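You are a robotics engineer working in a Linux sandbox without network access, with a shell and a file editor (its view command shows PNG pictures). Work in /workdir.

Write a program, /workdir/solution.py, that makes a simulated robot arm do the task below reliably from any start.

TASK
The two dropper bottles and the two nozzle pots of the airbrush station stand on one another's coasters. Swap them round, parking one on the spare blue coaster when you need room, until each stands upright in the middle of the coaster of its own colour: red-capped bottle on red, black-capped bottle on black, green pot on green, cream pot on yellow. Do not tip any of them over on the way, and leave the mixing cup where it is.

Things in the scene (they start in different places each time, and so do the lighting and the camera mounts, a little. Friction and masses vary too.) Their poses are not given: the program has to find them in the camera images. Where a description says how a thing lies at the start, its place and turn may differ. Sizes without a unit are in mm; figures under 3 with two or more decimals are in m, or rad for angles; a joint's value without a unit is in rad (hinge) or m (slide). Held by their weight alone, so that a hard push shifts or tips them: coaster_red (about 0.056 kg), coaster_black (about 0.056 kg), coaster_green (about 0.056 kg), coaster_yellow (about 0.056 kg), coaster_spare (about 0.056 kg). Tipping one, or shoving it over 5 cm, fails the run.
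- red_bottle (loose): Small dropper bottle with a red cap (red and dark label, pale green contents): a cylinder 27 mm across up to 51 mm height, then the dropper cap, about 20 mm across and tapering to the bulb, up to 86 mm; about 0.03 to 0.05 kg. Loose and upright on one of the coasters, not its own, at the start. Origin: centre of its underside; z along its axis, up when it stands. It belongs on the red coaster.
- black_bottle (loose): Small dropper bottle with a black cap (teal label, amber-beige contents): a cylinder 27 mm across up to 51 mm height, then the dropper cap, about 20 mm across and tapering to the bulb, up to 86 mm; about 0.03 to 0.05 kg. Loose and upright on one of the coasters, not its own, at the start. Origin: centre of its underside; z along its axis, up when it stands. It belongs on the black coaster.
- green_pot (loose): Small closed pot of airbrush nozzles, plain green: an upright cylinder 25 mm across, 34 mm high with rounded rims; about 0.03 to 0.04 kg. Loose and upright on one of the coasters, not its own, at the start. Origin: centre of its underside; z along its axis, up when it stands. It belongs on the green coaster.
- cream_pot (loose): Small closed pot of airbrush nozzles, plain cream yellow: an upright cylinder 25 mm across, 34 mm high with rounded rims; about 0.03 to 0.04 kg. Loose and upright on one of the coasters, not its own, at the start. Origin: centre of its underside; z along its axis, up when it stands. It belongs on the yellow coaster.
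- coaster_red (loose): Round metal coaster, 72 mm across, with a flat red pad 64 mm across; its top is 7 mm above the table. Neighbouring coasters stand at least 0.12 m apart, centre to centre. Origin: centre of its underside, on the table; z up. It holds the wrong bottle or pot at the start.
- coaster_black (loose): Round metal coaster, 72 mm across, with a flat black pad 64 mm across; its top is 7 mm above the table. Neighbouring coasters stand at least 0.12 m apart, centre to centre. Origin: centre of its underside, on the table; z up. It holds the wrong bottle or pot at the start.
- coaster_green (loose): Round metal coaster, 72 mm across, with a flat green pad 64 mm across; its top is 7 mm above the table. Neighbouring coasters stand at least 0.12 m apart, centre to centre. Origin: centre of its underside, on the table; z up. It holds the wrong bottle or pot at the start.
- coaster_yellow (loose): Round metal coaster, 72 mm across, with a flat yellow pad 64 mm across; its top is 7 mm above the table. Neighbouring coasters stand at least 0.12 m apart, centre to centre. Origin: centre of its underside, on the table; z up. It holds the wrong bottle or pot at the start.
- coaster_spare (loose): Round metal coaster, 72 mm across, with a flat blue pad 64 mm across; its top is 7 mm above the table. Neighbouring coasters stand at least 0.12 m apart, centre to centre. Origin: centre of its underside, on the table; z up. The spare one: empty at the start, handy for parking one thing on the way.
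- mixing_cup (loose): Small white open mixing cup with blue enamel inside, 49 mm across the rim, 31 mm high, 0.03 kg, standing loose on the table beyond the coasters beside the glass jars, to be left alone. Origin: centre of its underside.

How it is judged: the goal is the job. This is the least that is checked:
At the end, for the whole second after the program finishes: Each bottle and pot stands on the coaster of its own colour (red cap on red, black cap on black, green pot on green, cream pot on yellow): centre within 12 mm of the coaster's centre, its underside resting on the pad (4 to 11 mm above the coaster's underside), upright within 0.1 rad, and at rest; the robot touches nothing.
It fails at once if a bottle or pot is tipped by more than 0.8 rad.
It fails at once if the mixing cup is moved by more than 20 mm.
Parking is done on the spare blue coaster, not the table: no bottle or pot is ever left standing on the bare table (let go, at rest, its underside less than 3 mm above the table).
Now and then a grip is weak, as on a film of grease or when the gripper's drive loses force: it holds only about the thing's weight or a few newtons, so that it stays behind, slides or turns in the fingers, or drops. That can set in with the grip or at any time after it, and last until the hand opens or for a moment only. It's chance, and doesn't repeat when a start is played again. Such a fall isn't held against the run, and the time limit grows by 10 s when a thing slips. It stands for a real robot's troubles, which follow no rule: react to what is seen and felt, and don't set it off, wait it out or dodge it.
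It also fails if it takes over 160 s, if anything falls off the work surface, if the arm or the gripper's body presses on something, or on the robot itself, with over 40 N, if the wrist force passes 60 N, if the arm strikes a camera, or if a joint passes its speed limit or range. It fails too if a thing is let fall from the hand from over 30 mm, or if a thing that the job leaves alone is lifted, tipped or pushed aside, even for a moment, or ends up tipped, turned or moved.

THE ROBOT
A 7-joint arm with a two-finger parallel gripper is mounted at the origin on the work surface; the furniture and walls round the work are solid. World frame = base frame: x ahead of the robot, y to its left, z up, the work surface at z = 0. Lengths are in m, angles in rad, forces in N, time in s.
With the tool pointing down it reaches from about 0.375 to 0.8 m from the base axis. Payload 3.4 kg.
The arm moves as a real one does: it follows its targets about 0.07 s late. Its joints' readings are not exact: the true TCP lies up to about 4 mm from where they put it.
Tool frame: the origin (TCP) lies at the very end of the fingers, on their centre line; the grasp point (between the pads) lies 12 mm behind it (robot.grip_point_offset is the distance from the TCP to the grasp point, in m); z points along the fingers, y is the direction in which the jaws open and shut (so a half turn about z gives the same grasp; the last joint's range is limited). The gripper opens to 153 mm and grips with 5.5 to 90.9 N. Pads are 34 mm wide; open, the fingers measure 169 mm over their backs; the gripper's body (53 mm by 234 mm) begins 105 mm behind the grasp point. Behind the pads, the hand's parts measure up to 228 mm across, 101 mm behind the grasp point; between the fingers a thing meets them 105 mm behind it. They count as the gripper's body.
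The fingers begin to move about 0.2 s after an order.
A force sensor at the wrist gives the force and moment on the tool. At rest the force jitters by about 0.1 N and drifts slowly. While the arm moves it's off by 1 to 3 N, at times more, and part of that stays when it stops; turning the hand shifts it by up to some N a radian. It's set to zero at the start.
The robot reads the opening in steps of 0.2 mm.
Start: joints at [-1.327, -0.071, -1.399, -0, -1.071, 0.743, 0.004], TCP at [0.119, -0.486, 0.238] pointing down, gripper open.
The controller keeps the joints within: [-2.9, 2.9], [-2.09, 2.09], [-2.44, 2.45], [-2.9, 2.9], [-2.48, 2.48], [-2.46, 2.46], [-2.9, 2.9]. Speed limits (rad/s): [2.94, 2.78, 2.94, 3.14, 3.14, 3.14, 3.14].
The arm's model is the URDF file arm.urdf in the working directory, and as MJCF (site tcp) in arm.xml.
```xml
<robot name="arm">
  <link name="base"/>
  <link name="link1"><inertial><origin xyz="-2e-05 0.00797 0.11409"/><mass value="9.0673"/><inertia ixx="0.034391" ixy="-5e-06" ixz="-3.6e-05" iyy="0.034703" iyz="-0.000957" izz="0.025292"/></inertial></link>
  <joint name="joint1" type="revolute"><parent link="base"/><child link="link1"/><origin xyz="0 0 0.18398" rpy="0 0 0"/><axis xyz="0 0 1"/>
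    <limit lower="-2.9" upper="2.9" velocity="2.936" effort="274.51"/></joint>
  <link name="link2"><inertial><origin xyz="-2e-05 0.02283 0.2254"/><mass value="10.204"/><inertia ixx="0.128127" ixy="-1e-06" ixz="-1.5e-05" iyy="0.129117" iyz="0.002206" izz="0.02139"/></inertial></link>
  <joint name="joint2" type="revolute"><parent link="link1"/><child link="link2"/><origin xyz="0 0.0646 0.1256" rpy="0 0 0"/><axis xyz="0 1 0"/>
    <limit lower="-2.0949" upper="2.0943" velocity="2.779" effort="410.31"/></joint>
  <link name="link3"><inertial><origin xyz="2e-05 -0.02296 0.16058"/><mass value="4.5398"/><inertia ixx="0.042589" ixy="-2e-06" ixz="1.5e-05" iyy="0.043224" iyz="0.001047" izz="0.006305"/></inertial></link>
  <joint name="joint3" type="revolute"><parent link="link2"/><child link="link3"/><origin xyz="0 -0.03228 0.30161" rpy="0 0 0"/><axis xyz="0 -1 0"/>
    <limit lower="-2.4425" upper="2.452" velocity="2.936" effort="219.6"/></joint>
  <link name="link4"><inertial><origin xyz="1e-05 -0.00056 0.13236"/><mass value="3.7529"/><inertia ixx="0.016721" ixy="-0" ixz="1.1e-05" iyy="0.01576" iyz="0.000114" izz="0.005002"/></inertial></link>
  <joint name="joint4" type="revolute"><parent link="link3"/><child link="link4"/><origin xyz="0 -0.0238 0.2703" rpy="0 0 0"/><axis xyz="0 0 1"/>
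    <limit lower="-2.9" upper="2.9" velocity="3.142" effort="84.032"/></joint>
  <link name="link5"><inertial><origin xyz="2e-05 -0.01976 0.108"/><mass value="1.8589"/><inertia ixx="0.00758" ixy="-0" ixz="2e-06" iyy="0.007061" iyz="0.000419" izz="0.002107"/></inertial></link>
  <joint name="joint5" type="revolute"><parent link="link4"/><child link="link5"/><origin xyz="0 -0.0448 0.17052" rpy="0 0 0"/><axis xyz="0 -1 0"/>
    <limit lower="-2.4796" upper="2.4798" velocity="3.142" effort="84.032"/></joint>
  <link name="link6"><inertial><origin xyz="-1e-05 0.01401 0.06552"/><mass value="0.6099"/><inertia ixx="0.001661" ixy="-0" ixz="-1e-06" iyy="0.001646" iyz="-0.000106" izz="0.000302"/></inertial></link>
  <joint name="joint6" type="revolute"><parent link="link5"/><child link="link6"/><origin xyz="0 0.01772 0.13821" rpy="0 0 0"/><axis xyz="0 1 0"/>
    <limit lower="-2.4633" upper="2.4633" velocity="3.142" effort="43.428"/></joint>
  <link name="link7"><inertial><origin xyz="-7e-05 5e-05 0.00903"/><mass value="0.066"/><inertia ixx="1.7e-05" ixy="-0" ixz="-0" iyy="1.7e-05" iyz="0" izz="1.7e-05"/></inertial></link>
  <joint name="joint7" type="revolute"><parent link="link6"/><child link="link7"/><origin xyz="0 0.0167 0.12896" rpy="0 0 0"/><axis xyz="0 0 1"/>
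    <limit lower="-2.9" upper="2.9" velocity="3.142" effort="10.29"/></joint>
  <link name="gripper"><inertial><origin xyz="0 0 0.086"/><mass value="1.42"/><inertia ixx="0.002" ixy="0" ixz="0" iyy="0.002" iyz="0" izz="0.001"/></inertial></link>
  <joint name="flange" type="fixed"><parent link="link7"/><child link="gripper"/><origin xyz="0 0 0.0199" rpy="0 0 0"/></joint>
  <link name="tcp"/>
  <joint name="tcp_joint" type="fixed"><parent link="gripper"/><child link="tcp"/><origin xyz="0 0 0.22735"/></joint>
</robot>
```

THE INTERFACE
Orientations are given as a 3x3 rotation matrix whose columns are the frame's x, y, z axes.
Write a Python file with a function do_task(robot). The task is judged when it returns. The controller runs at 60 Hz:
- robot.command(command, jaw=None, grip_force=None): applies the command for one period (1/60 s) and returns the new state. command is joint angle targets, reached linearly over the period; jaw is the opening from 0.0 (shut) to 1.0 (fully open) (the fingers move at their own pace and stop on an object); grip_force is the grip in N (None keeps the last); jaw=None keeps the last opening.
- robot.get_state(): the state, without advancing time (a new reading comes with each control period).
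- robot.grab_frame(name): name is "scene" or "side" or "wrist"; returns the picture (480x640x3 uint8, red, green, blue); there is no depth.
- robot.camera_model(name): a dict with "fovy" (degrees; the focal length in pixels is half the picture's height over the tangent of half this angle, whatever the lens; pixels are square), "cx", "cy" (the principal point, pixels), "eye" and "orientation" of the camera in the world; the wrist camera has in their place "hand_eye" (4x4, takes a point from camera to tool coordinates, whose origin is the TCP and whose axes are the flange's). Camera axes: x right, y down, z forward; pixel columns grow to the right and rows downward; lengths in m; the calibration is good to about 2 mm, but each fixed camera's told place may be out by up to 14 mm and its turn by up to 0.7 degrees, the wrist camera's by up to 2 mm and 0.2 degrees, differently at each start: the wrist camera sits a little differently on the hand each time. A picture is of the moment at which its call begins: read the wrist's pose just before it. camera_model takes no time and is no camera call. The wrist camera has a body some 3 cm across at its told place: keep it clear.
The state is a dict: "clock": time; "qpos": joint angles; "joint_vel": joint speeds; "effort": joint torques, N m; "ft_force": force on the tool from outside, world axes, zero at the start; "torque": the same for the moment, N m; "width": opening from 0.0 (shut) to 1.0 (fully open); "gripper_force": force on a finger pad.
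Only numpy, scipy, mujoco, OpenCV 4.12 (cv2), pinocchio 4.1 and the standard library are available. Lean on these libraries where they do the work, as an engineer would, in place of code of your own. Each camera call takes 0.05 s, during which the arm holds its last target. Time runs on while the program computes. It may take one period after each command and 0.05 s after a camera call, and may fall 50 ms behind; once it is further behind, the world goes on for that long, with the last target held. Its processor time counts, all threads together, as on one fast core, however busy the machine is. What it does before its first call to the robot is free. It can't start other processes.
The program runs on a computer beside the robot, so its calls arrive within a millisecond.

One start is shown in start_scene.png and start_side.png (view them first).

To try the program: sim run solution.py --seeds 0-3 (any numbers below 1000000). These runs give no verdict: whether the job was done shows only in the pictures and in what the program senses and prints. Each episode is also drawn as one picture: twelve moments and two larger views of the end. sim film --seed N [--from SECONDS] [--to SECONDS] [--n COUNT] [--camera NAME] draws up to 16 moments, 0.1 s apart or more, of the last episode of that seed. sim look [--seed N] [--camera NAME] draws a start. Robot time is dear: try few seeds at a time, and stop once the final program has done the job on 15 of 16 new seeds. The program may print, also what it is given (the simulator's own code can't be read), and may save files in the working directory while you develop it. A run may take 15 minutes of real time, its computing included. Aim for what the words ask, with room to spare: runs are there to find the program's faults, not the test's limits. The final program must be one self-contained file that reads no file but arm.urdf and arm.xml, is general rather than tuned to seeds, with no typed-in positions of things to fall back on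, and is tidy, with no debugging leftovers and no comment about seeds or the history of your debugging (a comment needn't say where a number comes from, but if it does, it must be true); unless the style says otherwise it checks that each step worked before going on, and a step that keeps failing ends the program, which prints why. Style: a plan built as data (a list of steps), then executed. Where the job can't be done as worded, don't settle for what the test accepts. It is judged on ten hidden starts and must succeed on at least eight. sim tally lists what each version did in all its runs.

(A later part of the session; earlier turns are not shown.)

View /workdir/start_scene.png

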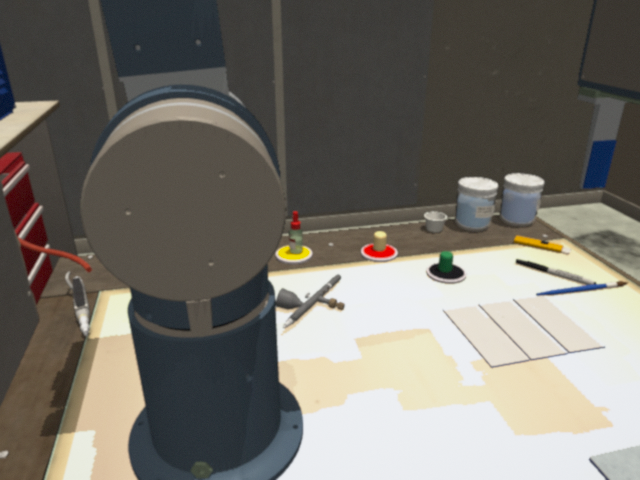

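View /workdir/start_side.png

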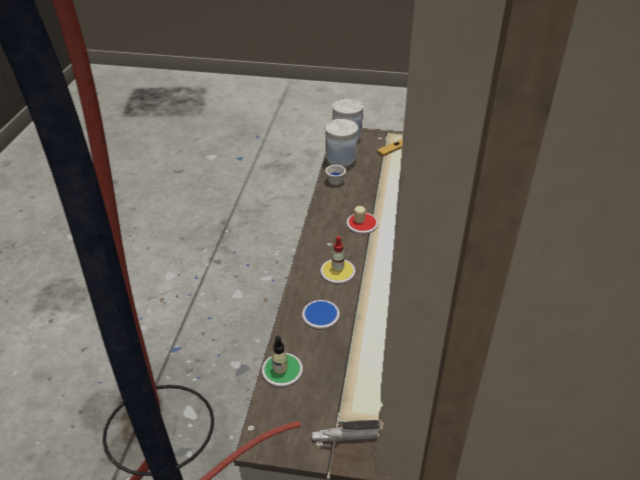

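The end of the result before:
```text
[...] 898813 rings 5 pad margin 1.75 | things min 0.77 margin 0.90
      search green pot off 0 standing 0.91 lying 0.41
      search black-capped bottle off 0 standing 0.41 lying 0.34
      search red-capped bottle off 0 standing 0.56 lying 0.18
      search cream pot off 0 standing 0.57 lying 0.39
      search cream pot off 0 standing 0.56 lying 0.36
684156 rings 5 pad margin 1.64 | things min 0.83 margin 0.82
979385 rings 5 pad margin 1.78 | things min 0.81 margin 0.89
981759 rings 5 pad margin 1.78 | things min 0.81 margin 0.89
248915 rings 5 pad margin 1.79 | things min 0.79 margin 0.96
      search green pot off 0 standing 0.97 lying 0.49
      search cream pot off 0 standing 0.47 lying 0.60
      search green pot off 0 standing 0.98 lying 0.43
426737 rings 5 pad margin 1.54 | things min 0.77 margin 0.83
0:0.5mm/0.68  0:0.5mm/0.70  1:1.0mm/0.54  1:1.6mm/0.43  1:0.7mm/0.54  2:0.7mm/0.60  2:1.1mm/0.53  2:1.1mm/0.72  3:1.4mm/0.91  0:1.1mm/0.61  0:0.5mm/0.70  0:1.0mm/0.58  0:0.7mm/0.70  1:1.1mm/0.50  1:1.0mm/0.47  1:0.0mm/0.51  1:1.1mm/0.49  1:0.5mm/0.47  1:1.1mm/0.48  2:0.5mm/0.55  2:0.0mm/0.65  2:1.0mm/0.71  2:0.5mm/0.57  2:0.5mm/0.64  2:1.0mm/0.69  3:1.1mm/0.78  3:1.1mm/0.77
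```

```bash
cd /workdir && cat -n solution.py
```

```bash
cd /workdir && awk 'length>112' solution.py; sim tally | tail -30
```

```text
     1	"""Swap the bottles and pots of the airbrush station onto their own coasters.
     2	
     3	The wrist camera surveys the table, the swaps are worked out as a list of steps,
     4	and the steps are executed and checked one by one. Things are carried just above
     5	the table and round the obstacles, so one that slips has only a short way to fall.
     6	Lengths are in m, angles in rad, forces in N; hues are in degrees.
     7	"""
     8	from dataclasses import dataclass
     9	from functools import cached_property
    10	from typing import NamedTuple
    11	
    12	import cv2
    13	import mujoco
    14	import numpy as np
    15	from scipy import ndimage, sparse
    16	from scipy.optimize import linear_sum_assignment
    17	from scipy.sparse.csgraph import dijkstra
    18	from scipy.spatial.transform import Rotation
    19	
    20	cv2.setNumThreads(1)
    21	
    22	UP = np.array([0.0, 0.0, 1.0])
    23	PERIOD = 1 / 60
    24	LAG = 0.07                  # seconds by which the arm trails its targets
    25	
    26	# The hand. Pointing DOWN, its jaws open along world y and its camera is on the far side.
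    27	DOWN = np.diag([-1.0, 1.0, -1.0])
    28	STROKE = 0.153
    29	OPENING = 0.052
    30	GRIP_FORCE = 12.0
    31	FINGER_WIDTH, FINGER_THICKNESS, FINGER_LENGTH = 0.034, 0.008, 0.113
    32	HAND_RADIUS = 0.028         # of the fingers and what they hold, seen from above
    33	FIRST_HIDDEN_ROW = 385      # the gripper's body fills the wrist picture from here down
    34	
    35	# The station.
    36	PAD_RADIUS, COASTER_RADIUS, COASTER_TOP = 0.032, 0.036, 0.007
    37	CUP_RADIUS, CUP_HEIGHT = 0.0245, 0.031
    38	PADS = ("red", "black", "green", "yellow", "blue")
    39	SPARE = "blue"
    40	
    41	# Motion.
    42	SURVEY = [np.array([0.45 - 0.08 * y, y, 0.26]) for y in np.linspace(-0.4, 0.22, 5)]
    43	HOVER = 0.118               # height of the fingertips that clears the bottles
    44	VIEWPOINTS = ((0.0, HOVER), (0.07, 0.16), (0.13, 0.19))    # step aside, and height
    45	CARRY_LOW = 0.015           # height of a carried thing's underside
    46	CARRY_HIGH = 0.11           # the same where there is no way round
    47	CARRY_SPEED, WARY_SPEED, CARRY_ACCELERATION = 0.12, 0.08, 0.4
    48	LIFT_SPEED = 0.035
    49	PERIODS_PER_LOOK = 5
    50	MIN_REACH = 0.35
    51	MAX_JOINT_SPEED = 2.2
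    52	MAX_TOOL_TILT = 0.5
    53	TOUCH_FORCE = 2.0
    54	
    55	# Checks.
    56	CENTRED = 0.005
    57	MIN_RING = 0.45
    58	MIN_LEAD, MIN_MATCH, GOOD_MATCH = 0.2, 0.3, 0.62    # worth a closer look, usable, beyond doubt
    59	STRAY_COST = 12.0           # keeps the edge of a pad from passing for a thing of the same colour
    60	SLIDE_LIMIT, TURN_LIMIT = 0.0042, 0.14
    61	EMPTY_WIDTH = 0.005
    62	ATTEMPTS = 5
    63	STOPS_PER_CARRY = 20
    64	
    65	# Hue, saturation and value ranges.
    66	COLOURS = {
    67	    "red": ((-25, 16), (0.36, 1), (25, 255)),
    68	    "yellow": ((38, 62), (0.65, 1), (40, 255)),
    69	    "green": ((80, 185), (0.16, 1), (15, 255)),
    70	    "blue": ((205, 240), (0.5, 1), (25, 255)),
    71	    "black": ((-180, 180), (0, 0.5), (0, 90)),
    72	    "cream": ((22, 65), (0.16, 0.62), (45, 255)),
    73	    "amber": ((0, 90), (0.08, 0.6), (40, 255)),
    74	    "pale green": ((15, 215), (0.03, 0.45), (40, 255)),
    75	}
    76	HAZE = 0.35                 # share of a pixel's light that a smear on the lens may take from round about
    77	
    78	
    79	class Failure(Exception):
    80	    """The job cannot go on."""
    81	
    82	
    83	class Setback(Exception):
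    84	    """An attempt at a step went wrong and has left the hand empty; the step can be tried again."""
    85	
    86	
    87	class Part(NamedTuple):
    88	    """One cylinder of a thing's shape as the camera sees it: less its clear glass and rounded rims."""
    89	    bottom: float
    90	    top: float
    91	    radius: float
    92	    colour: str
    93	
    94	
    95	class Thing(NamedTuple):
    96	    name: str
    97	    home: str
    98	    radius: float           # of its body
    99	    body_height: float      # a bottle's shoulder included
   100	    height: float
   101	    grip_height: float      # of the fingertips above its underside
   102	    parts: tuple
   103	
   104	
   105	def bottle(cap, contents):
   106	    return Thing(f"{cap}-capped bottle", cap, 0.0135, 0.06, 0.086, 0.02,
   107	                 (Part(0.002, 0.047, 0.012, contents), Part(0.0545, 0.064, 0.010, cap),
   108	                  Part(0.064, 0.084, 0.0052, cap)))
   109	
   110	
   111	def pot(colour, home):
   112	    return Thing(f"{colour} pot", home, 0.0125, 0.034, 0.034, 0.01, (Part(0.0015, 0.0305, 0.0116, colour),))
   113	
   114	
   115	THINGS = (bottle("red", "pale green"), bottle("black", "amber"),
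   116	          pot("green", "green"), pot("cream", "yellow"))
   117	
   118	
   119	def unit(v):
   120	    return v / np.maximum(np.linalg.norm(v, axis=-1, keepdims=True), 1e-9)
   121	
   122	
   123	def at_height(xy, z):
   124	    xy = np.asarray(xy)[..., :2]
   125	    return np.concatenate([xy, np.broadcast_to(z, xy.shape[:-1])[..., None]], axis=-1)
   126	
   127	
   128	def distance(a, b):
   129	    """Distance as seen from above."""
   130	    return np.linalg.norm(np.asarray(a)[..., :2] - np.asarray(b)[..., :2], axis=-1)
   131	
   132	
   133	# ------------------------------------------------------------------------- vision
   134	
   135	def colour_fit(colour, hue, saturation, value):
   136	    """1 within the colour's ranges, fading to 0 a little outside them."""
   137	    (h0, h1), (s0, s1), (v0, v1) = COLOURS[colour]
   138	    if colour == "black":   # near black, noise alone makes pixels look saturated
   139	        saturation = saturation * value / (value + 5)
   140	    hue_off = np.abs(hue - (h0 + h1) / 2)
   141	    hue_off = np.minimum(hue_off, 360 - hue_off) - (h1 - h0) / 2
   142	    off = np.maximum(hue_off / 10, np.maximum(s0 - saturation, saturation - s1) / 0.1)
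   143	    off = np.maximum(off, np.maximum(v0 - value, value - v1) / 20)
   144	    return np.clip(1 - off, 0, 1)
   145	
   146	
   147	class View:
   148	    """A wrist picture and the pose of the tool when it was taken."""
   149	
   150	    def __init__(self, image, camera, pos, rot, width):
   151	        self.image = cv2.GaussianBlur(image[:FIRST_HIDDEN_ROW].astype(np.float32), (0, 0), 0.6)
   152	        self.pos, self.rot, self.width = pos, rot, width
   153	        focal = image.shape[0] / 2 / np.tan(np.radians(camera["fovy"]) / 2)
   154	        intrinsics = np.array([[focal, 0, camera["cx"]], [0, focal, camera["cy"]], [0, 0, 1]])
   155	        self.eye = pos + rot @ camera["hand_eye"][:3, 3]
   156	        world_to_camera = (rot @ camera["hand_eye"][:3, :3]).T @ np.c_[np.eye(3), -self.eye]
   157	        self.projection = intrinsics @ world_to_camera
   158	        self._likeness = {}
   159	
   160	    def pixels(self, points):
   161	        flat = np.ascontiguousarray(points, np.float32).reshape(1, -1, 3)
   162	        return cv2.perspectiveTransform(flat, self.projection).reshape(*points.shape[:-1], 2)
   163	
   164	    @staticmethod
   165	    def sample(layer, pixels):
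   166	        """Values of a picture-sized layer at an (n, m, 2) array of pixels; 0 outside it."""
   167	        return np.concatenate([cv2.remap(layer, pixels[i:i + 30000], None, cv2.INTER_LINEAR)
   168	                               for i in range(0, len(pixels), 30000)])
   169	
   170	    @cached_property
   171	    def whiteness(self):
   172	        """High on white and metal, low on strong colours and black; shadows shift it evenly."""
   173	        red, green, blue = cv2.split(self.image)
   174	        return cv2.log(cv2.min(cv2.min(red, green), blue) + 8)
   175	
   176	    @cached_property
   177	    def tone(self):
   178	        """Colour in which a change of hue counts for more than a change of light."""
   179	        weights = np.array([[1, -1, 0], [0.5, 0.5, -1], [0.12, 0.12, 0.12]], np.float32)
   180	        return cv2.transform(cv2.log(self.image + 10), weights)
   181	
   182	    @cached_property
   183	    def hsv_variants(self):
   184	        """The picture as it is, and with the haze taken out that a smear on the lens would add."""
   185	        haze = cv2.stackBlur(self.image, (121, 121))
   186	        cleared = np.clip((self.image - HAZE * haze) / (1 - HAZE), 0, 255)
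   187	        return [cv2.split(cv2.cvtColor(image, cv2.COLOR_RGB2HSV)) for image in (self.image, cleared)]
   188	
   189	    def likeness(self, colour):
   190	        """For each pixel, from 0 to 1, how well it fits the named colour."""
   191	        if colour not in self._likeness:
   192	            self._likeness[colour] = np.maximum(*(colour_fit(colour, *hsv) for hsv in self.hsv_variants))
   193	        return self._likeness[colour]
   194	
   195	    def clear_of_fingers(self, sides):
   196	        """0 where the picture shows the fingers on the given sides of the tool's y axis, else 1."""
   197	        mask = np.ones(self.image.shape[:2], np.float32)
   198	        inner, half = self.width / 2 - 0.002, FINGER_WIDTH / 2 + 0.002
   199	        for side in sides:
   200	            corners = np.array([(x, side * y, z) for x in (-half, half)
   201	                                for y in (inner, inner + FINGER_THICKNESS + 0.006)
   202	                                for z in (0.002, -FINGER_LENGTH)])
   203	            corners = self.pixels(self.pos + corners @ self.rot.T).astype(np.int32)
   204	            cv2.fillConvexPoly(mask, cv2.convexHull(corners), 0)
   205	        return mask
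   206	
   207	    @cached_property
   208	    def visible(self):
   209	        """0 where the finger on the camera's side hides things, else 1."""
   210	        return self.clear_of_fingers([np.sign((self.eye - self.pos) @ self.rot[:, 1])])
   211	
   212	
   213	def lattice(*axes):
   214	    return np.stack(np.meshgrid(*axes, indexing="ij"), axis=-1)
   215	
   216	
   217	def maximise(score, centre, spans, steps, rounds=3):
   218	    """Search a grid over centre +- spans, then ever finer grids round the best point."""
   219	    best, spans, steps = (np.array(a, float) for a in (centre, spans, steps))
   220	    for _ in range(rounds):
   221	        counts = np.round(spans / steps).astype(int)
   222	        offsets = lattice(*(np.arange(-n, n + 1) * s for n, s in zip(counts, steps)))
   223	        trials = best + offsets.reshape(-1, len(best))
   224	        scores = score(trials)
   225	        best = trials[scores.argmax()]
   226	        spans, steps = np.minimum(spans, steps), steps / 2
   227	    return best, float(scores.max())
   228	
   229	
   230	def circle(radius, count=32):
   231	    angles = np.arange(count) * 2 * np.pi / count
   232	    return radius * np.stack([np.cos(angles), np.sin(angles), 0 * angles], axis=-1)
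   233	
   234	
   235	def ring_score(view, centres, pale_radius, dark_radius):
   236	    """Share of a horizontal circle along which a pale rim borders on something darker."""
   237	    pale, dark = (view.sample(view.whiteness, view.pixels(centres[:, None] + circle(radius)))
   238	                  for radius in (pale_radius, dark_radius))
   239	    return (np.clip((pale - dark) / 0.6, 0, 1) * (dark > 1)).mean(axis=1)
   240	
   241	
   242	def fit_coaster(view, guess, span):
   243	    def score(xy):
   244	        centres = at_height(xy, COASTER_TOP)
   245	        return sum(ring_score(view, centres, PAD_RADIUS + gap, PAD_RADIUS - gap)
   246	                   for gap in (0.0008, 0.002)) / 2
   247	    xy, quality = maximise(score, guess[:2], [span] * 2, [0.0015] * 2)
   248	    return at_height(xy, COASTER_TOP), quality
   249	
   250	
   251	def outline(thing, margin=0.0008):
   252	    """Per part: its colour, and points just inside its outline, just outside it and on its face.
   253	
   254	    The points are given as (sideways, towards the camera, along the axis).
   255	    """
   256	    result = []
   257	    for i, part in enumerate(thing.parts):
   258	        angles = np.radians(np.linspace(-75, 75, 9))
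   259	        hidden = thing.parts[i + 1].radius if i + 1 < len(thing.parts) else -1
   260	        rows = [(np.sin(a), -np.cos(a), part.top, 1) for a in angles
   261	                if abs(np.sin(a)) * part.radius > hidden]
   262	        if i == 0 or thing.parts[i - 1].colour != part.colour:
   263	            rows += [(np.sin(a), np.cos(a), part.bottom, -1) for a in angles]
   264	        rows += [(side, 0, z, 0) for side in (-1, 1) for z in np.linspace(part.bottom, part.top, 5)[1:-1]]
   265	        rows = np.array(rows)
   266	        inside, outside = (np.c_[rows[:, :2] * (part.radius + m), rows[:, 2] + rows[:, 3] * m]
   267	                           for m in (-margin, margin))
   268	        face = np.array([(part.radius * np.sin(a), part.radius * np.cos(a), z) for a in (-0.6, 0, 0.6)
   269	                         for z in np.linspace(part.bottom, part.top, 5)[1:-1]])
   270	        result.append((part.colour, inside, outside, face))
   271	    return result
   272	
   273	
   274	OUTLINES = {thing: outline(thing) for thing in THINGS}
   275	
   276	
   277	def match_score(view, thing, bases, axes):
   278	    """From 0 to 1, how well the picture shows the thing's outline and colours at each pose."""
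   279	    axes = np.broadcast_to(axes, bases.shape)
   280	    to_eye = view.eye - (bases + axes * thing.parts[-1].top / 2)
   281	    sideways = unit(np.cross(axes, to_eye))
   282	    towards = np.cross(sideways, axes)
   283	    frames = np.stack([sideways, towards, axes], axis=1).astype(np.float32)
   284	    seen_from_below = np.sum(axes * to_eye, axis=1) < 0
   285	    outline_frames = frames.copy()
   286	    outline_frames[seen_from_below, 1] *= -1
   287	    edges, weights, faces = [], [], []
   288	    for colour, inside, outside, face in OUTLINES[thing]:
   289	        inside, outside = (view.pixels(bases[:, None] + p.astype(np.float32) @ outline_frames)
   290	                           for p in (inside, outside))
   291	        step = view.sample(view.tone, inside) - view.sample(view.tone, outside)
   292	        contrast = np.sqrt(np.einsum("ijk,ijk->ij", step, step))
   293	        likeness = view.likeness(colour)
   294	        unblurred = inside + 0.6 * (inside - outside)
   295	        edges.append(view.sample(likeness, unblurred) * np.tanh(contrast / 0.25))
   296	        weights.append(view.sample(view.visible, outside))
   297	        face = view.pixels(bases[:, None] + face.astype(np.float32) @ frames)
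   298	        faces.append(view.sample(likeness, face).mean(axis=1))
   299	    edges, weights = np.hstack(edges), np.hstack(weights)
   300	    seen = np.maximum(weights.sum(axis=1), 0.6 * weights.shape[1])
   301	    return (edges * weights).sum(axis=1) / seen * (0.3 + 0.7 * np.min(faces, axis=0))
   302	
   303	
   304	def fit_standing(views, thing, guess, span, floor, stray_cost=0.0):
< truncated lines 305-574 >
...h
   575	            self.wait(0.1)
   576	            if abs(self.width - before) < 0.0003 and self.width > opening - 0.003:
   577	                return
   578	        raise Failure("the jaws do not follow")
   579	
   580	    def look(self, settle=0.2):
   581	        if settle:
   582	            self.wait(settle)
   583	        self.state = self.robot.get_state()
   584	        image = self.robot.grab_frame("wrist")
   585	        return View(image, self.camera, *self.tool_pose(self.state["qpos"]), self.width)
   586	
   587	    def lower_until_touch(self, depth, speed=0.008):
   588	        """Go down by depth, or less if the wrist feels a push from below."""
   589	        self.wait(0.15)
   590	        unloaded = []
   591	        for _ in range(6):
   592	            self.wait(PERIOD)
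   593	            unloaded.append(self.state["ft_force"][2])
   594	        for _ in range(int(depth / speed / PERIOD)):
   595	            self.step(self.pos - UP * speed * PERIOD, self.rot)
   596	            if self.state["ft_force"][2] - np.mean(unloaded) > TOUCH_FORCE:
   597	                self.step(self.pos + UP * speed * LAG, self.rot)
   598	                break
   599	
   600	
   601	# -------------------------------------------------------------------------- skills
   602	
   603	class Grip(NamedTuple):
   604	    thing: Thing
   605	    hold: Hold
   606	    width: float
   607	    by_feel: bool = False   # pictures no longer tell the hold, which is then the lowest one possible
   608	
   609	
   610	class Worker:
   611	    """The skills that the steps of the plan are made of."""
   612	
   613	    def __init__(self, arm):
   614	        self.arm = arm
   615	        self.station = None
   616	
   617	    def say(self, text):
   618	        print(f"{self.arm.state['clock']:5.1f} s  {text}")
   619	
   620	    def survey(self):
   621	        """Look the table over with the jaws shut, so that they hide little of it."""
   622	        for shift in (0.0, -0.04, 0.04):
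   623	            views = []
   624	            for pos in SURVEY:
   625	                self.arm.move(pos + (shift / 2, shift, 0), DOWN)
   626	                views.append(self.arm.look())
   627	            try:
   628	                coasters = find_coasters(views)
   629	                self.station = Station(coasters, find_things(views, coasters), find_cup(views),
   630	                                       map_clutter(views, coasters))
   631	                self.arm.set_jaws(OPENING)
   632	                return
   633	            except Setback as setback:
   634	                self.say(setback)
   635	        raise Failure("the survey of the table keeps failing")
   636	
   637	    def look_from_above(self, point, height=HOVER):
   638	        self.arm.rise()
   639	        self.arm.set_jaws(OPENING)
   640	        self.arm.move(at_height(point, height), DOWN)
   641	        return self.arm.look()
   642	
   643	    def update_coaster(self, view, colour):
   644	        centre, quality = fit_coaster(view, self.station.coasters[colour], 0.03)
   645	        if quality > MIN_RING:
   646	            self.station.coasters[colour] = centre
   647	
   648	    def search(self, thing, guess):
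   649	        """Find a thing that has slipped or strayed, from two places for the sake of depth."""
   650	        station = self.station
   651	        for span, height in ((0.04, 0.19), (0.1, 0.27)):
   652	            views = [self.look_from_above(guess + (0, side * 0.05, 0), height) for side in (-1, 1)]
   653	            base, standing = fit_standing(views, thing, guess, span, station.floor)
   654	            lying = lying_score(views, thing, guess, span, station.floor)
   655	            if lying > max(MIN_MATCH, 1.3 * standing):
   656	                raise Failure(f"the {thing.name} has fallen over")
   657	            if standing > MIN_LEAD:
   658	                station.things[thing] = base
   659	                return
   660	        raise Failure(f"the {thing.name} is lost")
   661	
   662	    def best_sighting(self, thing):
   663	        """Look at a thing from above, and from further along the table while the match is poor."""
   664	        guess, sightings = self.station.things[thing], []
   665	        for sidestep, height in VIEWPOINTS:
   666	            view = self.look_from_above(guess - (0, np.copysign(sidestep, guess[1]), 0), height)
   667	            base, quality = fit_standing([view], thing, guess, 0.02, self.station.floor, STRAY_COST)
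   668	            sightings.append((quality, base, view))
   669	            if quality > GOOD_MATCH:
   670	                break
   671	        return max(sightings, key=lambda sighting: sighting[0])
   672	
   673	    def locate(self, thing):
   674	        """Measure where the thing stands, and the coaster under it."""
   675	        quality, base, view = self.best_sighting(thing)
   676	        if quality < MIN_MATCH:
   677	            self.search(thing, self.station.things[thing])
   678	            quality, base, view = self.best_sighting(thing)
   679	        if quality < MIN_MATCH:
   680	            raise Failure(f"the {thing.name} cannot be seen well enough")
   681	        self.station.things[thing] = base
   682	        if colour := self.station.coaster_under(base):
   683	            self.update_coaster(view, colour)
   684	        return base
   685	
   686	    def grasp(self, thing):
   687	        """Close the jaws on a thing that has just been located."""
   688	        arm, base = self.arm, self.station.things[thing]
   689	        clear_of_coasters = COASTER_TOP + 0.006
   690	        arm.move(at_height(base, HOVER))
   691	        arm.move(at_height(base, max(base[2] + thing.grip_height, clear_of_coasters)), speed=0.1)
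   692	        arm.set_jaws(0)
   693	        view = arm.look(0)
   694	        on_coaster = self.station.coaster_under(base, PAD_RADIUS - thing.radius)
   695	        missed = abs(arm.width - 2 * thing.radius) > 0.003
   696	        if missed or (on_coaster and arm.state["gripper_force"] < GRIP_FORCE / 2):
   697	            arm.set_jaws(OPENING)
   698	            raise Setback(f"no firm grip on the {thing.name}")
   699	        hold, _ = fit_hold(view, thing, Hold(0, 0, view.pos[2] - base[2]),
   700	                           spans=Hold(0.006, 0.004, 0, 0.49), doubt=Hold(0, 0, 0, 0.2))
   701	        return Grip(thing, hold, arm.width)
   702	
   703	    def underside(self, grip):
   704	        return self.arm.pos + self.arm.rot @ held_pose(grip.hold)[0]
   705	
   706	    def width_changed(self, grip):
   707	        return abs(self.arm.width - grip.width) > 0.002
   708	
   709	    def has_slipped(self, grip):
   710	        """Whether the thing has moved in the fingers, by the jaws' width and by a picture."""
   711	        if grip.by_feel:
   712	            return self.width_changed(grip)
   713	        hold, quality = fit_hold(self.arm.look(0), grip.thing, grip.hold, Hold(0, 0, 0.016, 0.21))
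   714	        return (self.width_changed(grip) or quality < MIN_MATCH
   715	                or abs(hold.overhang - grip.hold.overhang) > SLIDE_LIMIT
   716	                or abs(hold.tilt - grip.hold.tilt) > TURN_LIMIT)
   717	
   718	    def measure_again(self, grip):
   719	        """How the thing is held after a slip."""
   720	        view, thing, old = self.arm.look(), grip.thing, grip.hold
   721	        on_body = view.width > 2 * thing.radius - 0.003
   722	        if on_body and not grip.by_feel:
   723	            half_way = min(self.underside(grip)[2], thing.body_height) / 2
   724	            hold, quality = fit_hold(view, thing, old._replace(overhang=old.overhang + half_way),
   725	                                     Hold(0.008, 0, half_way + 0.005, 0.63))
   726	            if quality > MIN_MATCH and hold.overhang < thing.body_height:
   727	                return Grip(thing, hold, view.width)
   728	        lowest = Hold(old.x, old.y, thing.body_height if on_body else thing.height)
   729	        return Grip(thing, lowest, view.width, by_feel=True)
   730	
   731	    def recover(self, before):
   732	        """After a slip: the grip to carry on with, or a Setback if the thing must be picked up anew.
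   733	
   734	        The jaws are opened only over a coaster. Elsewhere the carry goes on with a
   735	        lift, and the thing either comes along or stays behind.
   736	        """
   737	        arm, thing = self.arm, before.thing
   738	        grip = self.measure_again(before)
   739	        base = self.underside(grip)
   740	        if grip.width < EMPTY_WIDTH:
   741	            self.say(f"the {thing.name} has slipped out of the fingers")
   742	            self.search(thing, base)
   743	            raise Setback(f"found the {thing.name} again")
   744	        turn = 0.0 if grip.by_feel else abs(grip.hold.tilt - before.hold.tilt)
   745	        slide = grip.hold.overhang - before.hold.overhang
   746	        how = "too far to measure" if grip.by_feel else f"{slide * 1000:.0f} mm and turned {turn:.2f} rad"
   747	        self.say(f"the {thing.name} has slid {how}")
   748	        if self.station.coaster_under(base, PAD_RADIUS - thing.radius):
   749	            self.set_down(grip, base)
   750	            raise Setback(f"set the {thing.name} down to grip it afresh")
   751	        if turn > TURN_LIMIT:
   752	            # Its foot may have caught on the table: bring the fingers back over it.
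   753	            arm.move(at_height(base - arm.rot @ (grip.hold.x, grip.hold.y, 0), arm.pos[2]), speed=0.05)
   754	        return grip
   755	
   756	    def follow(self, grip, route, top_speed):
   757	        """Move the thing along the route, watching it; stop and return False if it slips."""
   758	        arm = self.arm
   759	        points = at_height(route - route[0], 0.0) + arm.pos
   760	        along = np.r_[0, np.cumsum(distance(points[1:], points[:-1]))]
   761	        done, speed = 0.0, 0.0
   762	        while not self.has_slipped(grip):
   763	            if done >= along[-1]:
   764	                return True
   765	            for _ in range(PERIODS_PER_LOOK):
   766	                braking = np.sqrt(2 * CARRY_ACCELERATION * max(along[-1] - done, 0))
   767	                speed = min(top_speed, speed + CARRY_ACCELERATION * PERIOD, braking + 0.005)
   768	                done += speed * PERIOD
   769	                arm.step(np.array([np.interp(done, along, axis) for axis in points.T]), arm.rot)
   770	                if self.width_changed(grip):
   771	                    return False
   772	        return False
   773	
   774	    def carry(self, grip, colour):
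   775	        """Bring the thing over a coaster; return how it is held there."""
   776	        arm, thing = self.arm, grip.thing
   777	        for stops in range(STOPS_PER_CARRY):
   778	            base = self.underside(grip)
   779	            route, height = find_route(self.station, thing, base, self.station.coasters[colour])
   780	            lowest = base[2] - thing.radius * abs(np.sin(grip.hold.tilt))
   781	            arm.move(arm.pos + UP * max(height - lowest, 0), speed=LIFT_SPEED)
   782	            arm.wait(0.15)
   783	            if self.follow(grip, route, WARY_SPEED if stops else CARRY_SPEED):
   784	                return grip
   785	            grip = self.recover(grip)
   786	        raise Failure(f"the {thing.name} keeps slipping")
   787	
   788	    def set_down(self, grip, point):
   789	        """Stand the thing upright at a point on a coaster and let go."""
   790	        arm, thing, tilt = self.arm, grip.thing, grip.hold.tilt
   791	        righting = -np.clip(tilt, -MAX_TOOL_TILT, MAX_TOOL_TILT) if abs(tilt) > TURN_LIMIT else 0.0
   792	        rot = DOWN @ Rotation.from_euler("y", righting).as_matrix()
   793	        height = min(self.underside(grip)[2], CARRY_LOW)
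   794	        arm.move(at_height(point, height) - rot @ held_pose(grip.hold)[0], rot, speed=0.08)
   795	        unknown = grip.hold.overhang - thing.grip_height if grip.by_feel else 0.0
   796	        arm.lower_until_touch(height - COASTER_TOP + unknown + 0.004)
   797	        arm.set_jaws(OPENING)
   798	        self.station.things[thing] = at_height(point, COASTER_TOP)
   799	
   800	    def bring(self, thing, colour):
   801	        """See to it that the thing stands in the middle of the coaster."""
   802	        attempts = 0
   803	        while (off := distance(self.locate(thing), self.station.coasters[colour])) > CENTRED:
   804	            if attempts == ATTEMPTS:
   805	                raise Failure(f"the {thing.name} is still not on the {colour} coaster after {attempts} tries")
   806	            attempts += 1
   807	            try:
   808	                grip = self.carry(self.grasp(thing), colour)
   809	                self.update_coaster(self.arm.look(), colour)
   810	                self.set_down(grip, self.station.coasters[colour])
   811	            except Setback as setback:
   812	                self.say(setback)
   813	        self.say(f"the {thing.name} stands on the {colour} coaster, {off * 1000:.1f} mm off centre")
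   814	
   815	
   816	# ---------------------------------------------------------------------------- plan
   817	
   818	class Step(NamedTuple):
   819	    """Have a thing stand in the middle of a coaster."""
   820	    purpose: str
   821	    thing: Thing
   822	    coaster: str
   823	
   824	
   825	def make_plan(station):
   826	    """The moves that bring each thing home, parking one when no home is free, then a last check."""
   827	    on = {thing: station.coaster_under(base) for thing, base in station.things.items()}
   828	
   829	    def detour(thing):
   830	        here, spare, home = (station.coasters[c] for c in (on[thing], SPARE, thing.home))
   831	        return distance(here, spare) + distance(spare, home) - distance(here, home)
   832	
   833	    plan = []
   834	    while astray := [thing for thing in THINGS if on[thing] != thing.home]:
   835	        ready = [thing for thing in astray if thing.home not in on.values()]
   836	        if ready:
   837	            plan.append(Step("move", ready[0], ready[0].home))
   838	        else:
   839	            plan.append(Step("park", min(astray, key=detour), SPARE))
   840	        on[plan[-1].thing] = plan[-1].coaster
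   841	    in_a_row = sorted(THINGS, key=lambda thing: station.coasters[thing.home][1])
   842	    return plan + [Step("check", thing, thing.home) for thing in in_a_row]
   843	
   844	
   845	def do_task(robot):
   846	    worker = Worker(Arm(robot))
   847	    try:
   848	        worker.survey()
   849	        for step in make_plan(worker.station):
   850	            worker.say(f"{step.purpose}: {step.thing.name}, {step.coaster} coaster")
   851	            worker.bring(step.thing, step.coaster)
   852	        worker.say("done")
   853	    except Failure as failure:
   854	        worker.say(f"giving up: {failure}")
```

```text
versions 1-2: 5 runs
version 3, dev/rec.py: 1 runs, on seeds 0; peak wrist force 19 N, highest fall 0 mm, largest shift of a thing to be left alone 0 mm
version 4, dev/rec.py: 9 runs, on seeds 1-7,106; peak wrist force 24 N, highest fall 0 mm, largest shift of a thing to be left alone 0 mm
version 5, dev/inject.py: 2 runs, on seeds 8-9; peak wrist force 26 N, highest fall 9 mm, largest shift of a thing to be left alone 0 mm
version 6, dev/inject.py: 2 runs, on seeds 8-9; peak wrist force 11 N, highest fall 7 mm, largest shift of a thing to be left alone 6 mm
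version 7, dev/inject.py: 2 runs, on seeds 9-10; peak wrist force 26 N, highest fall 7 mm, largest shift of a thing to be left alone 0 mm
version 8, dev/tilt.py: 1 runs, on seeds 11; peak wrist force 11 N, highest fall 0 mm, largest shift of a thing to be left alone 0 mm
version 9, solution.py: 10 runs, on seeds 100-109; peak wrist force 12 N, highest fall 0 mm, largest shift of a thing to be left alone 0 mm
version 10, dev/views.py: 1 runs, on seeds 106; peak wrist force 12 N, highest fall 0 mm, largest shift of a thing to be left alone 0 mm
version 11, solution.py: 6 runs, on seeds 200-205; peak wrist force 12 N, highest fall 0 mm, largest shift of a thing to be left alone 0 mm
version 12, dev/inject.py: 1 runs, on seeds 12; peak wrist force 12 N, highest fall 4 mm, largest shift of a thing to be left alone 0 mm
version 13, solution.py: 6 runs, on seeds 300-305; peak wrist force 12 N, highest fall 0 mm, largest shift of a thing to be left alone 0 mm
version 14, dev/short.py: 1 runs, on seeds 305; peak wrist force 10 N, highest fall 0 mm, largest shift of a thing to be left alone 0 mm
The program as it stands hasn't run.
```

```bash
cd /workdir && sed -n 304,575p solution.py
```

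```text
def fit_standing(views, thing, guess, span, floor, stray_cost=0.0):
    """Where near the guess the thing stands upright, and how well that matches.

    floor gives the height of the surface under an array of points; stray_cost is
    taken off the match for each metre from the guess.
    """
    def score(xy):
        matches = [match_score(view, thing, at_height(xy, floor(xy)), UP) for view in views]
        return np.mean(matches, axis=0) - stray_cost * distance(xy, guess)
    xy, quality = maximise(score, guess[:2], [span] * 2, [0.002] * 2)
    return at_height(xy, floor(xy)), quality


def lying_score(views, thing, guess, span, floor):
    """How well the thing matches lying on its side anywhere near the guess."""
    def score(trials):
        xy, heading = trials[:, :2], trials[:, 2]
        axes = np.stack([np.cos(heading), np.sin(heading), 0 * heading], axis=-1)
        bases = at_height(xy, floor(xy) + thing.radius) - axes * thing.parts[0].top / 2
        return np.mean([match_score(view, thing, bases, axes) for view in views], axis=0)
    return maximise(score, (*guess[:2], 0), (span, span, np.pi), (0.004, 0.004, np.pi / 12), 4)[1]


class Hold(NamedTuple):
    """How a thing sits in the hand."""
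    x: float                # where its axis crosses the plane of the fingertips, in the tool frame
    y: float
    overhang: float         # its length beyond that plane
    tilt: float = 0.0       # its turn about the jaw axis


def held_pose(holds):
    """Underside and axis in the tool frame for a Hold, or for each row of an array of them."""
    x, y, overhang, tilt = np.moveaxis(np.asarray(holds), -1, 0)
    axis = -np.stack([np.sin(tilt), 0 * tilt, np.cos(tilt)], axis=-1)
    return np.stack([x, y, 0 * x], axis=-1) - axis * overhang[..., None], axis


def fit_hold(view, thing, guess, spans, doubt=Hold(0.1, 0, 0, 0.12)):
    """The hold within guess +- spans that matches best, and how well.

    In one picture a slide, a shift and a turn look much alike, so a change in any
    figure of the hold must improve the match by that figure's doubt.
    """
    def score(holds):
        base, axis = held_pose(holds)
        match = match_score(view, thing, view.pos + base @ view.rot.T, axis @ view.rot.T)
        return match - np.where(np.isclose(holds, guess), 0, doubt).sum(axis=1)
    hold, quality = maximise(score, guess, spans, Hold(0.002, 0.002, 0.002, 0.07))
    return Hold(*hold), quality


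# ------------------------------------------------------------------------ station

CELL = 0.004
GRID = lattice(np.arange(0.2, 0.72, CELL), np.arange(-0.6, 0.4, CELL))


@dataclass
class Station:
    """What is known of the table."""
    coasters: dict          # pad colour -> centre of the pad
    things: dict            # Thing -> centre of its underside
    cup: np.ndarray
    clutter: np.ndarray     # distance from each GRID cell to a tool or to unseen ground

    def coaster_under(self, point, within=PAD_RADIUS):
        return next((colour for colour, centre in self.coasters.items()
                     if distance(point, centre) < within), None)

    def floor(self, points):
        nearest = np.min([distance(points, centre) for centre in self.coasters.values()], axis=0)
        return np.where(nearest < COASTER_RADIUS, COASTER_TOP, 0.0)


def find_rings(views, height, pale_radius, dark_radius, threshold):
    """Centres of the rings of a given size, each from the view most nearly above it."""
    def score(view, xy):
        return ring_score(view, at_height(xy, height), pale_radius, dark_radius)
    found = []
    for view in views:
        cells = GRID[distance(GRID, view.pos) < 0.22]
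        scores = score(view, cells)
        while scores.max() > 0.5:
            peak = cells[scores.argmax()]
            scores[distance(cells, peak) < pale_radius] = 0
            xy, quality = maximise(lambda xy: score(view, xy), peak, [CELL] * 2, [CELL / 4] * 2, 1)
            if quality > threshold:
                found.append((at_height(xy, height), view))
    rings = []
    for centre, view in sorted(found, key=lambda ring: distance(ring[0], ring[1].eye)):
        if all(distance(centre, other) > pale_radius for other, _ in rings):
            rings.append((centre, view))
    return rings


def colour_share(view, colour, points):
    return view.sample(view.likeness(colour), view.pixels(points[None])).mean()


def assign(scores, threshold, what):
    """The column that belongs to each row."""
    rows, columns = linear_sum_assignment(scores, maximize=True)
    if len(rows) < len(scores) or scores[rows, columns].min() < threshold:
        raise Setback(f"could not make out all the {what}")
    return columns


def find_coasters(views):
    rings = find_rings(views, COASTER_TOP, PAD_RADIUS + 0.002, PAD_RADIUS - 0.003, 0.75)
    shares = np.array([[colour_share(view, colour, centre + circle(PAD_RADIUS - 0.005))
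                        for centre, view in rings] for colour in PADS])
    return {colour: fit_coaster(rings[i][1], rings[i][0], 0.005)[0]
            for colour, i in zip(PADS, assign(shares, 0.4, "coasters"))}


def find_cup(views):
    for centre, view in find_rings(views, CUP_HEIGHT, CUP_RADIUS - 0.001, CUP_RADIUS + 0.003, 0.7):
        enamel = colour_share(view, "blue", at_height(centre, CUP_HEIGHT / 2) + circle(0.006))
        if enamel > 0.5:
            return centre
    raise Setback("could not make out the mixing cup")


def find_things(views, coasters):
    def best_fit(thing, centre):
        nearest = sorted(views, key=lambda view: distance(view.pos, centre))[:3]
        return max((fit_standing([view], thing, centre, 0.018, lambda xy: COASTER_TOP) for view in nearest),
                   key=lambda fit: fit[1])
    fits = [[best_fit(thing, centre) for colour, centre in coasters.items() if colour != SPARE]
            for thing in THINGS]
    qualities = np.array([[quality for _, quality in row] for row in fits])
    places = assign(qualities, MIN_MATCH, "bottles and pots")
    return {thing: row[place][0] for thing, row, place in zip(THINGS, fits, places)}


def map_clutter(views, coasters):
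    """Distance to the tools, which are narrow and dark, and to ground that no view shows."""
    bare = np.all([distance(GRID, centre) > COASTER_RADIUS + 0.012 for centre in coasters.values()], axis=0)
    kernel = cv2.getStructuringElement(cv2.MORPH_ELLIPSE, (13, 13))
    seen, dark, dim = [], [], []
    for view in views:
        pixels = view.pixels(at_height(GRID, 0.008))
        seen.append(view.sample(view.clear_of_fingers((-1, 1)), pixels) > 0.99)
        grey = view.sample(cv2.cvtColor(view.image, cv2.COLOR_RGB2GRAY), pixels) * seen[-1] * bare
        ground = cv2.morphologyEx(grey, cv2.MORPH_CLOSE, kernel)
        dark.append(seen[-1] & bare & (grey < 0.6 * ground) & (ground - grey > 65))
        dim.append(seen[-1] & bare & (grey < 0.75 * ground) & (ground - grey > 50))
    # The hand's shadow moves from view to view; a tool shifts only a little, by parallax.
    stays = np.all([ndimage.binary_dilation(d, iterations=5) | ~s for d, s in zip(dim, seen)], axis=0)
    blocked = (np.any(dark, axis=0) & stays) | ~np.any(seen, axis=0)
    patches, _ = ndimage.label(blocked, np.ones((3, 3)))
    blocked &= np.bincount(patches.ravel())[patches] > 5
    return ndimage.distance_transform_edt(~blocked) * CELL


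def cheapest_path(cost, start, goal):
    """Flat indices of the GRID cells along the cheapest way from start to goal."""
    index = np.arange(cost.size).reshape(cost.shape)
    links = [(index[1:], index[:-1], 1), (index[:, 1:], index[:, :-1], 1),
             (index[1:, 1:], index[:-1, :-1], 2 ** 0.5), (index[1:, :-1], index[:-1, 1:], 2 ** 0.5)]
    heads, tails = (np.concatenate([link[i].ravel() for link in links]) for i in (0, 1))
    weights = np.concatenate([((cost.flat[a] + cost.flat[b]) * length).ravel() for a, b, length in links])
    graph = sparse.csr_matrix((weights, (heads, tails)), shape=(cost.size, cost.size))
    first, last = (distance(GRID, point).argmin() for point in (start, goal))
    _, onward = dijkstra(graph, directed=False, indices=last, return_predecessors=True)
    cells = [first]
    while cells[-1] != last:
        cells.append(onward[cells[-1]])
    return np.array(cells)


def find_route(station, thing, start, goal):
    """Points from start to goal, and the height at which the thing can be carried along them."""
    gap = np.minimum(station.clutter, distance(GRID, station.cup) - CUP_RADIUS)
    for other, base in station.things.items():
        if other != thing:
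            gap = np.minimum(gap, distance(GRID, base) - other.radius)
    gap -= HAND_RADIUS
    # Whatever lies between the robot's base and things that stand on the table is table too.
    corners = np.vstack([np.zeros(3), station.cup, *(c + circle(0.02, 8) for c in station.coasters.values())])
    table = np.zeros(gap.shape, np.uint8)
    cells = np.round((corners[:, :2] - GRID[0, 0]) / CELL).astype(np.int32)
    cv2.fillConvexPoly(table, cv2.convexHull(cells[:, ::-1].copy()), 1)
    free = (gap > 0.005) & (table > 0) & (distance(GRID, (0, 0)) > MIN_REACH)
    edge = ndimage.distance_transform_edt(table) * CELL
    cost = 1 + 150 * np.maximum(0.025 - gap, 0) + 20 * np.maximum(0.04 - edge, 0) + 200 * ~free
    path = cheapest_path(cost, start, goal)
    points = GRID.reshape(-1, 2)[path]
    at_an_end = np.minimum(distance(points, start), distance(points, goal)) < 0.015
    if not np.all(free.flat[path] | at_an_end):
        return np.array([start[:2], goal[:2]]), CARRY_HIGH
    points = ndimage.gaussian_filter1d(points, 3, axis=0, mode="nearest")
    return np.vstack([start[:2], points[~at_an_end], goal[:2]]), CARRY_LOW


# ---------------------------------------------------------------------------- arm

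class Arm:
    """Cartesian motion, the gripper and the wrist camera."""

    def __init__(self, robot):
        self.model = mujoco.MjModel.from_xml_path("arm.xml")
        self.data = mujoco.MjData(self.model)
        self.robot = robot
        self.camera = robot.camera_model("wrist")
        self.state = robot.get_state()
        self.q = np.array(self.state["qpos"])
        self.posture = self.q.copy()
        self.pos, self.rot = self.tool_pose(self.q)
        self.opening = 0.0

    @property
    def width(self):
        return self.state["width"] * STROKE

    def tool_pose(self, q):
        self.data.qpos[:] = q
        mujoco.mj_kinematics(self.model, self.data)
        site = self.data.site("tcp")
        return site.xpos.copy(), site.xmat.reshape(3, 3).copy()

    def solve(self, pos, rot):
        """Joint angles near the present ones for a tool pose; the spare freedom keeps the posture."""
        q, jacobian = self.q.copy(), np.zeros((6, 7))
        drift = 0.02 * (self.posture - q) * (0, 1, 1, 3, 1, 1, 0)
        for pull in (drift, 0 * drift):
            now_pos, now_rot = self.tool_pose(q)
            mujoco.mj_comPos(self.model, self.data)
            mujoco.mj_jacSite(self.model, self.data, jacobian[:3], jacobian[3:], self.model.site("tcp").id)
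            error = np.r_[pos - now_pos, cv2.Rodrigues(rot @ now_rot.T)[0].ravel()]
            q += pull + jacobian.T @ np.linalg.solve(jacobian @ jacobian.T + 1e-5 * np.eye(6),
                                                     error - jacobian @ pull)
        too_fast = np.abs(q - self.q).max() > MAX_JOINT_SPEED * PERIOD
        if too_fast or np.any(np.abs(q) > self.model.jnt_range[:, 1] - 0.05):
            raise Failure(f"the arm cannot reach {np.round(pos, 3)}")
        return q

    def wait(self, seconds):
        for _ in range(max(1, round(seconds / PERIOD))):
            self.state = self.robot.command(self.q, jaw=self.opening / STROKE, grip_force=GRIP_FORCE)

    def step(self, pos, rot):
        self.q = self.solve(pos, rot)
        self.pos, self.rot = pos, rot
        self.wait(PERIOD)

    def move(self, pos, rot=None, speed=0.3):
        """A straight line with a smooth start and stop; speed is the mean speed."""
        start, start_rot = self.pos, self.rot
        shift = np.asarray(pos) - start
        turn = Rotation.from_matrix((start_rot if rot is None else rot) @ start_rot.T).as_rotvec()
        length, angle = np.linalg.norm(shift), np.linalg.norm(turn)
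        duration = max(length / speed, np.sqrt(length * 6), np.sqrt(angle * 3), 0.1)
        count = int(duration / PERIOD)
        for s in np.arange(1, count + 1) / count:
            s = s ** 3 * (10 - 15 * s + 6 * s * s)
            self.step(start + s * shift, cv2.Rodrigues(s * turn)[0] @ start_rot)

    def rise(self):
        if self.pos[2] < HOVER - 0.001:
            self.move(at_height(self.pos, HOVER))

    def set_jaws(self, opening):
        """Open or shut the jaws and wait until they have stopped."""
        if opening == self.opening:
            return
        self.opening = opening
        self.wait(0.3)
        for _ in range(30):
            before = self.width
            self.wait(0.1)
```

```bash
cd /workdir && sed -i 's/1\.3 \* standing/1.5 * standing/' solution.py && sim run solution.py --seeds 305 > data/x305.txt; cat data/x305.txt
```

```text
seed 305: ran (83.88 s, 0.28 s of it while the program computed)
  peaks (forces smoothed over 0.04 s; joint_speed as a share of its limit): {'wrist_N': 10.24, 'joint_speed': 0.32}
  printed:
      8.0 s  park: green pot, blue coaster
     18.2 s  the green pot stands on the blue coaster, 1.5 mm off centre
     18.2 s  move: cream pot, yellow coaster
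     29.4 s  the cream pot stands on the yellow coaster, 1.3 mm off centre
     29.4 s  move: red-capped bottle, red coaster
     43.3 s  the red-capped bottle stands on the red coaster, 0.9 mm off centre
     43.3 s  move: black-capped bottle, black coaster
     61.2 s  the black-capped bottle stands on the black coaster, 1.2 mm off centre
     61.2 s  move: green pot, green coaster
     73.9 s  the green pot stands on the green coaster, 1.4 mm off centre
     73.9 s  check: green pot, green coaster
     76.9 s  the green pot stands on the green coaster, 1.4 mm off centre
     76.9 s  check: red-capped bottle, red coaster
     77.8 s  the red-capped bottle stands on the red coaster, 1.4 mm off centre
     77.8 s  check: cream pot, yellow coaster
     79.4 s  the cream pot stands on the yellow coaster, 1.3 mm off centre
     79.4 s  check: black-capped bottle, black coaster
     82.5 s  the black-capped bottle stands on the black coaster, 0.7 mm off centre
     82.5 s  done
seed 305 drawn, picture: /workdir/pics/film_48_305.png
1 run
```

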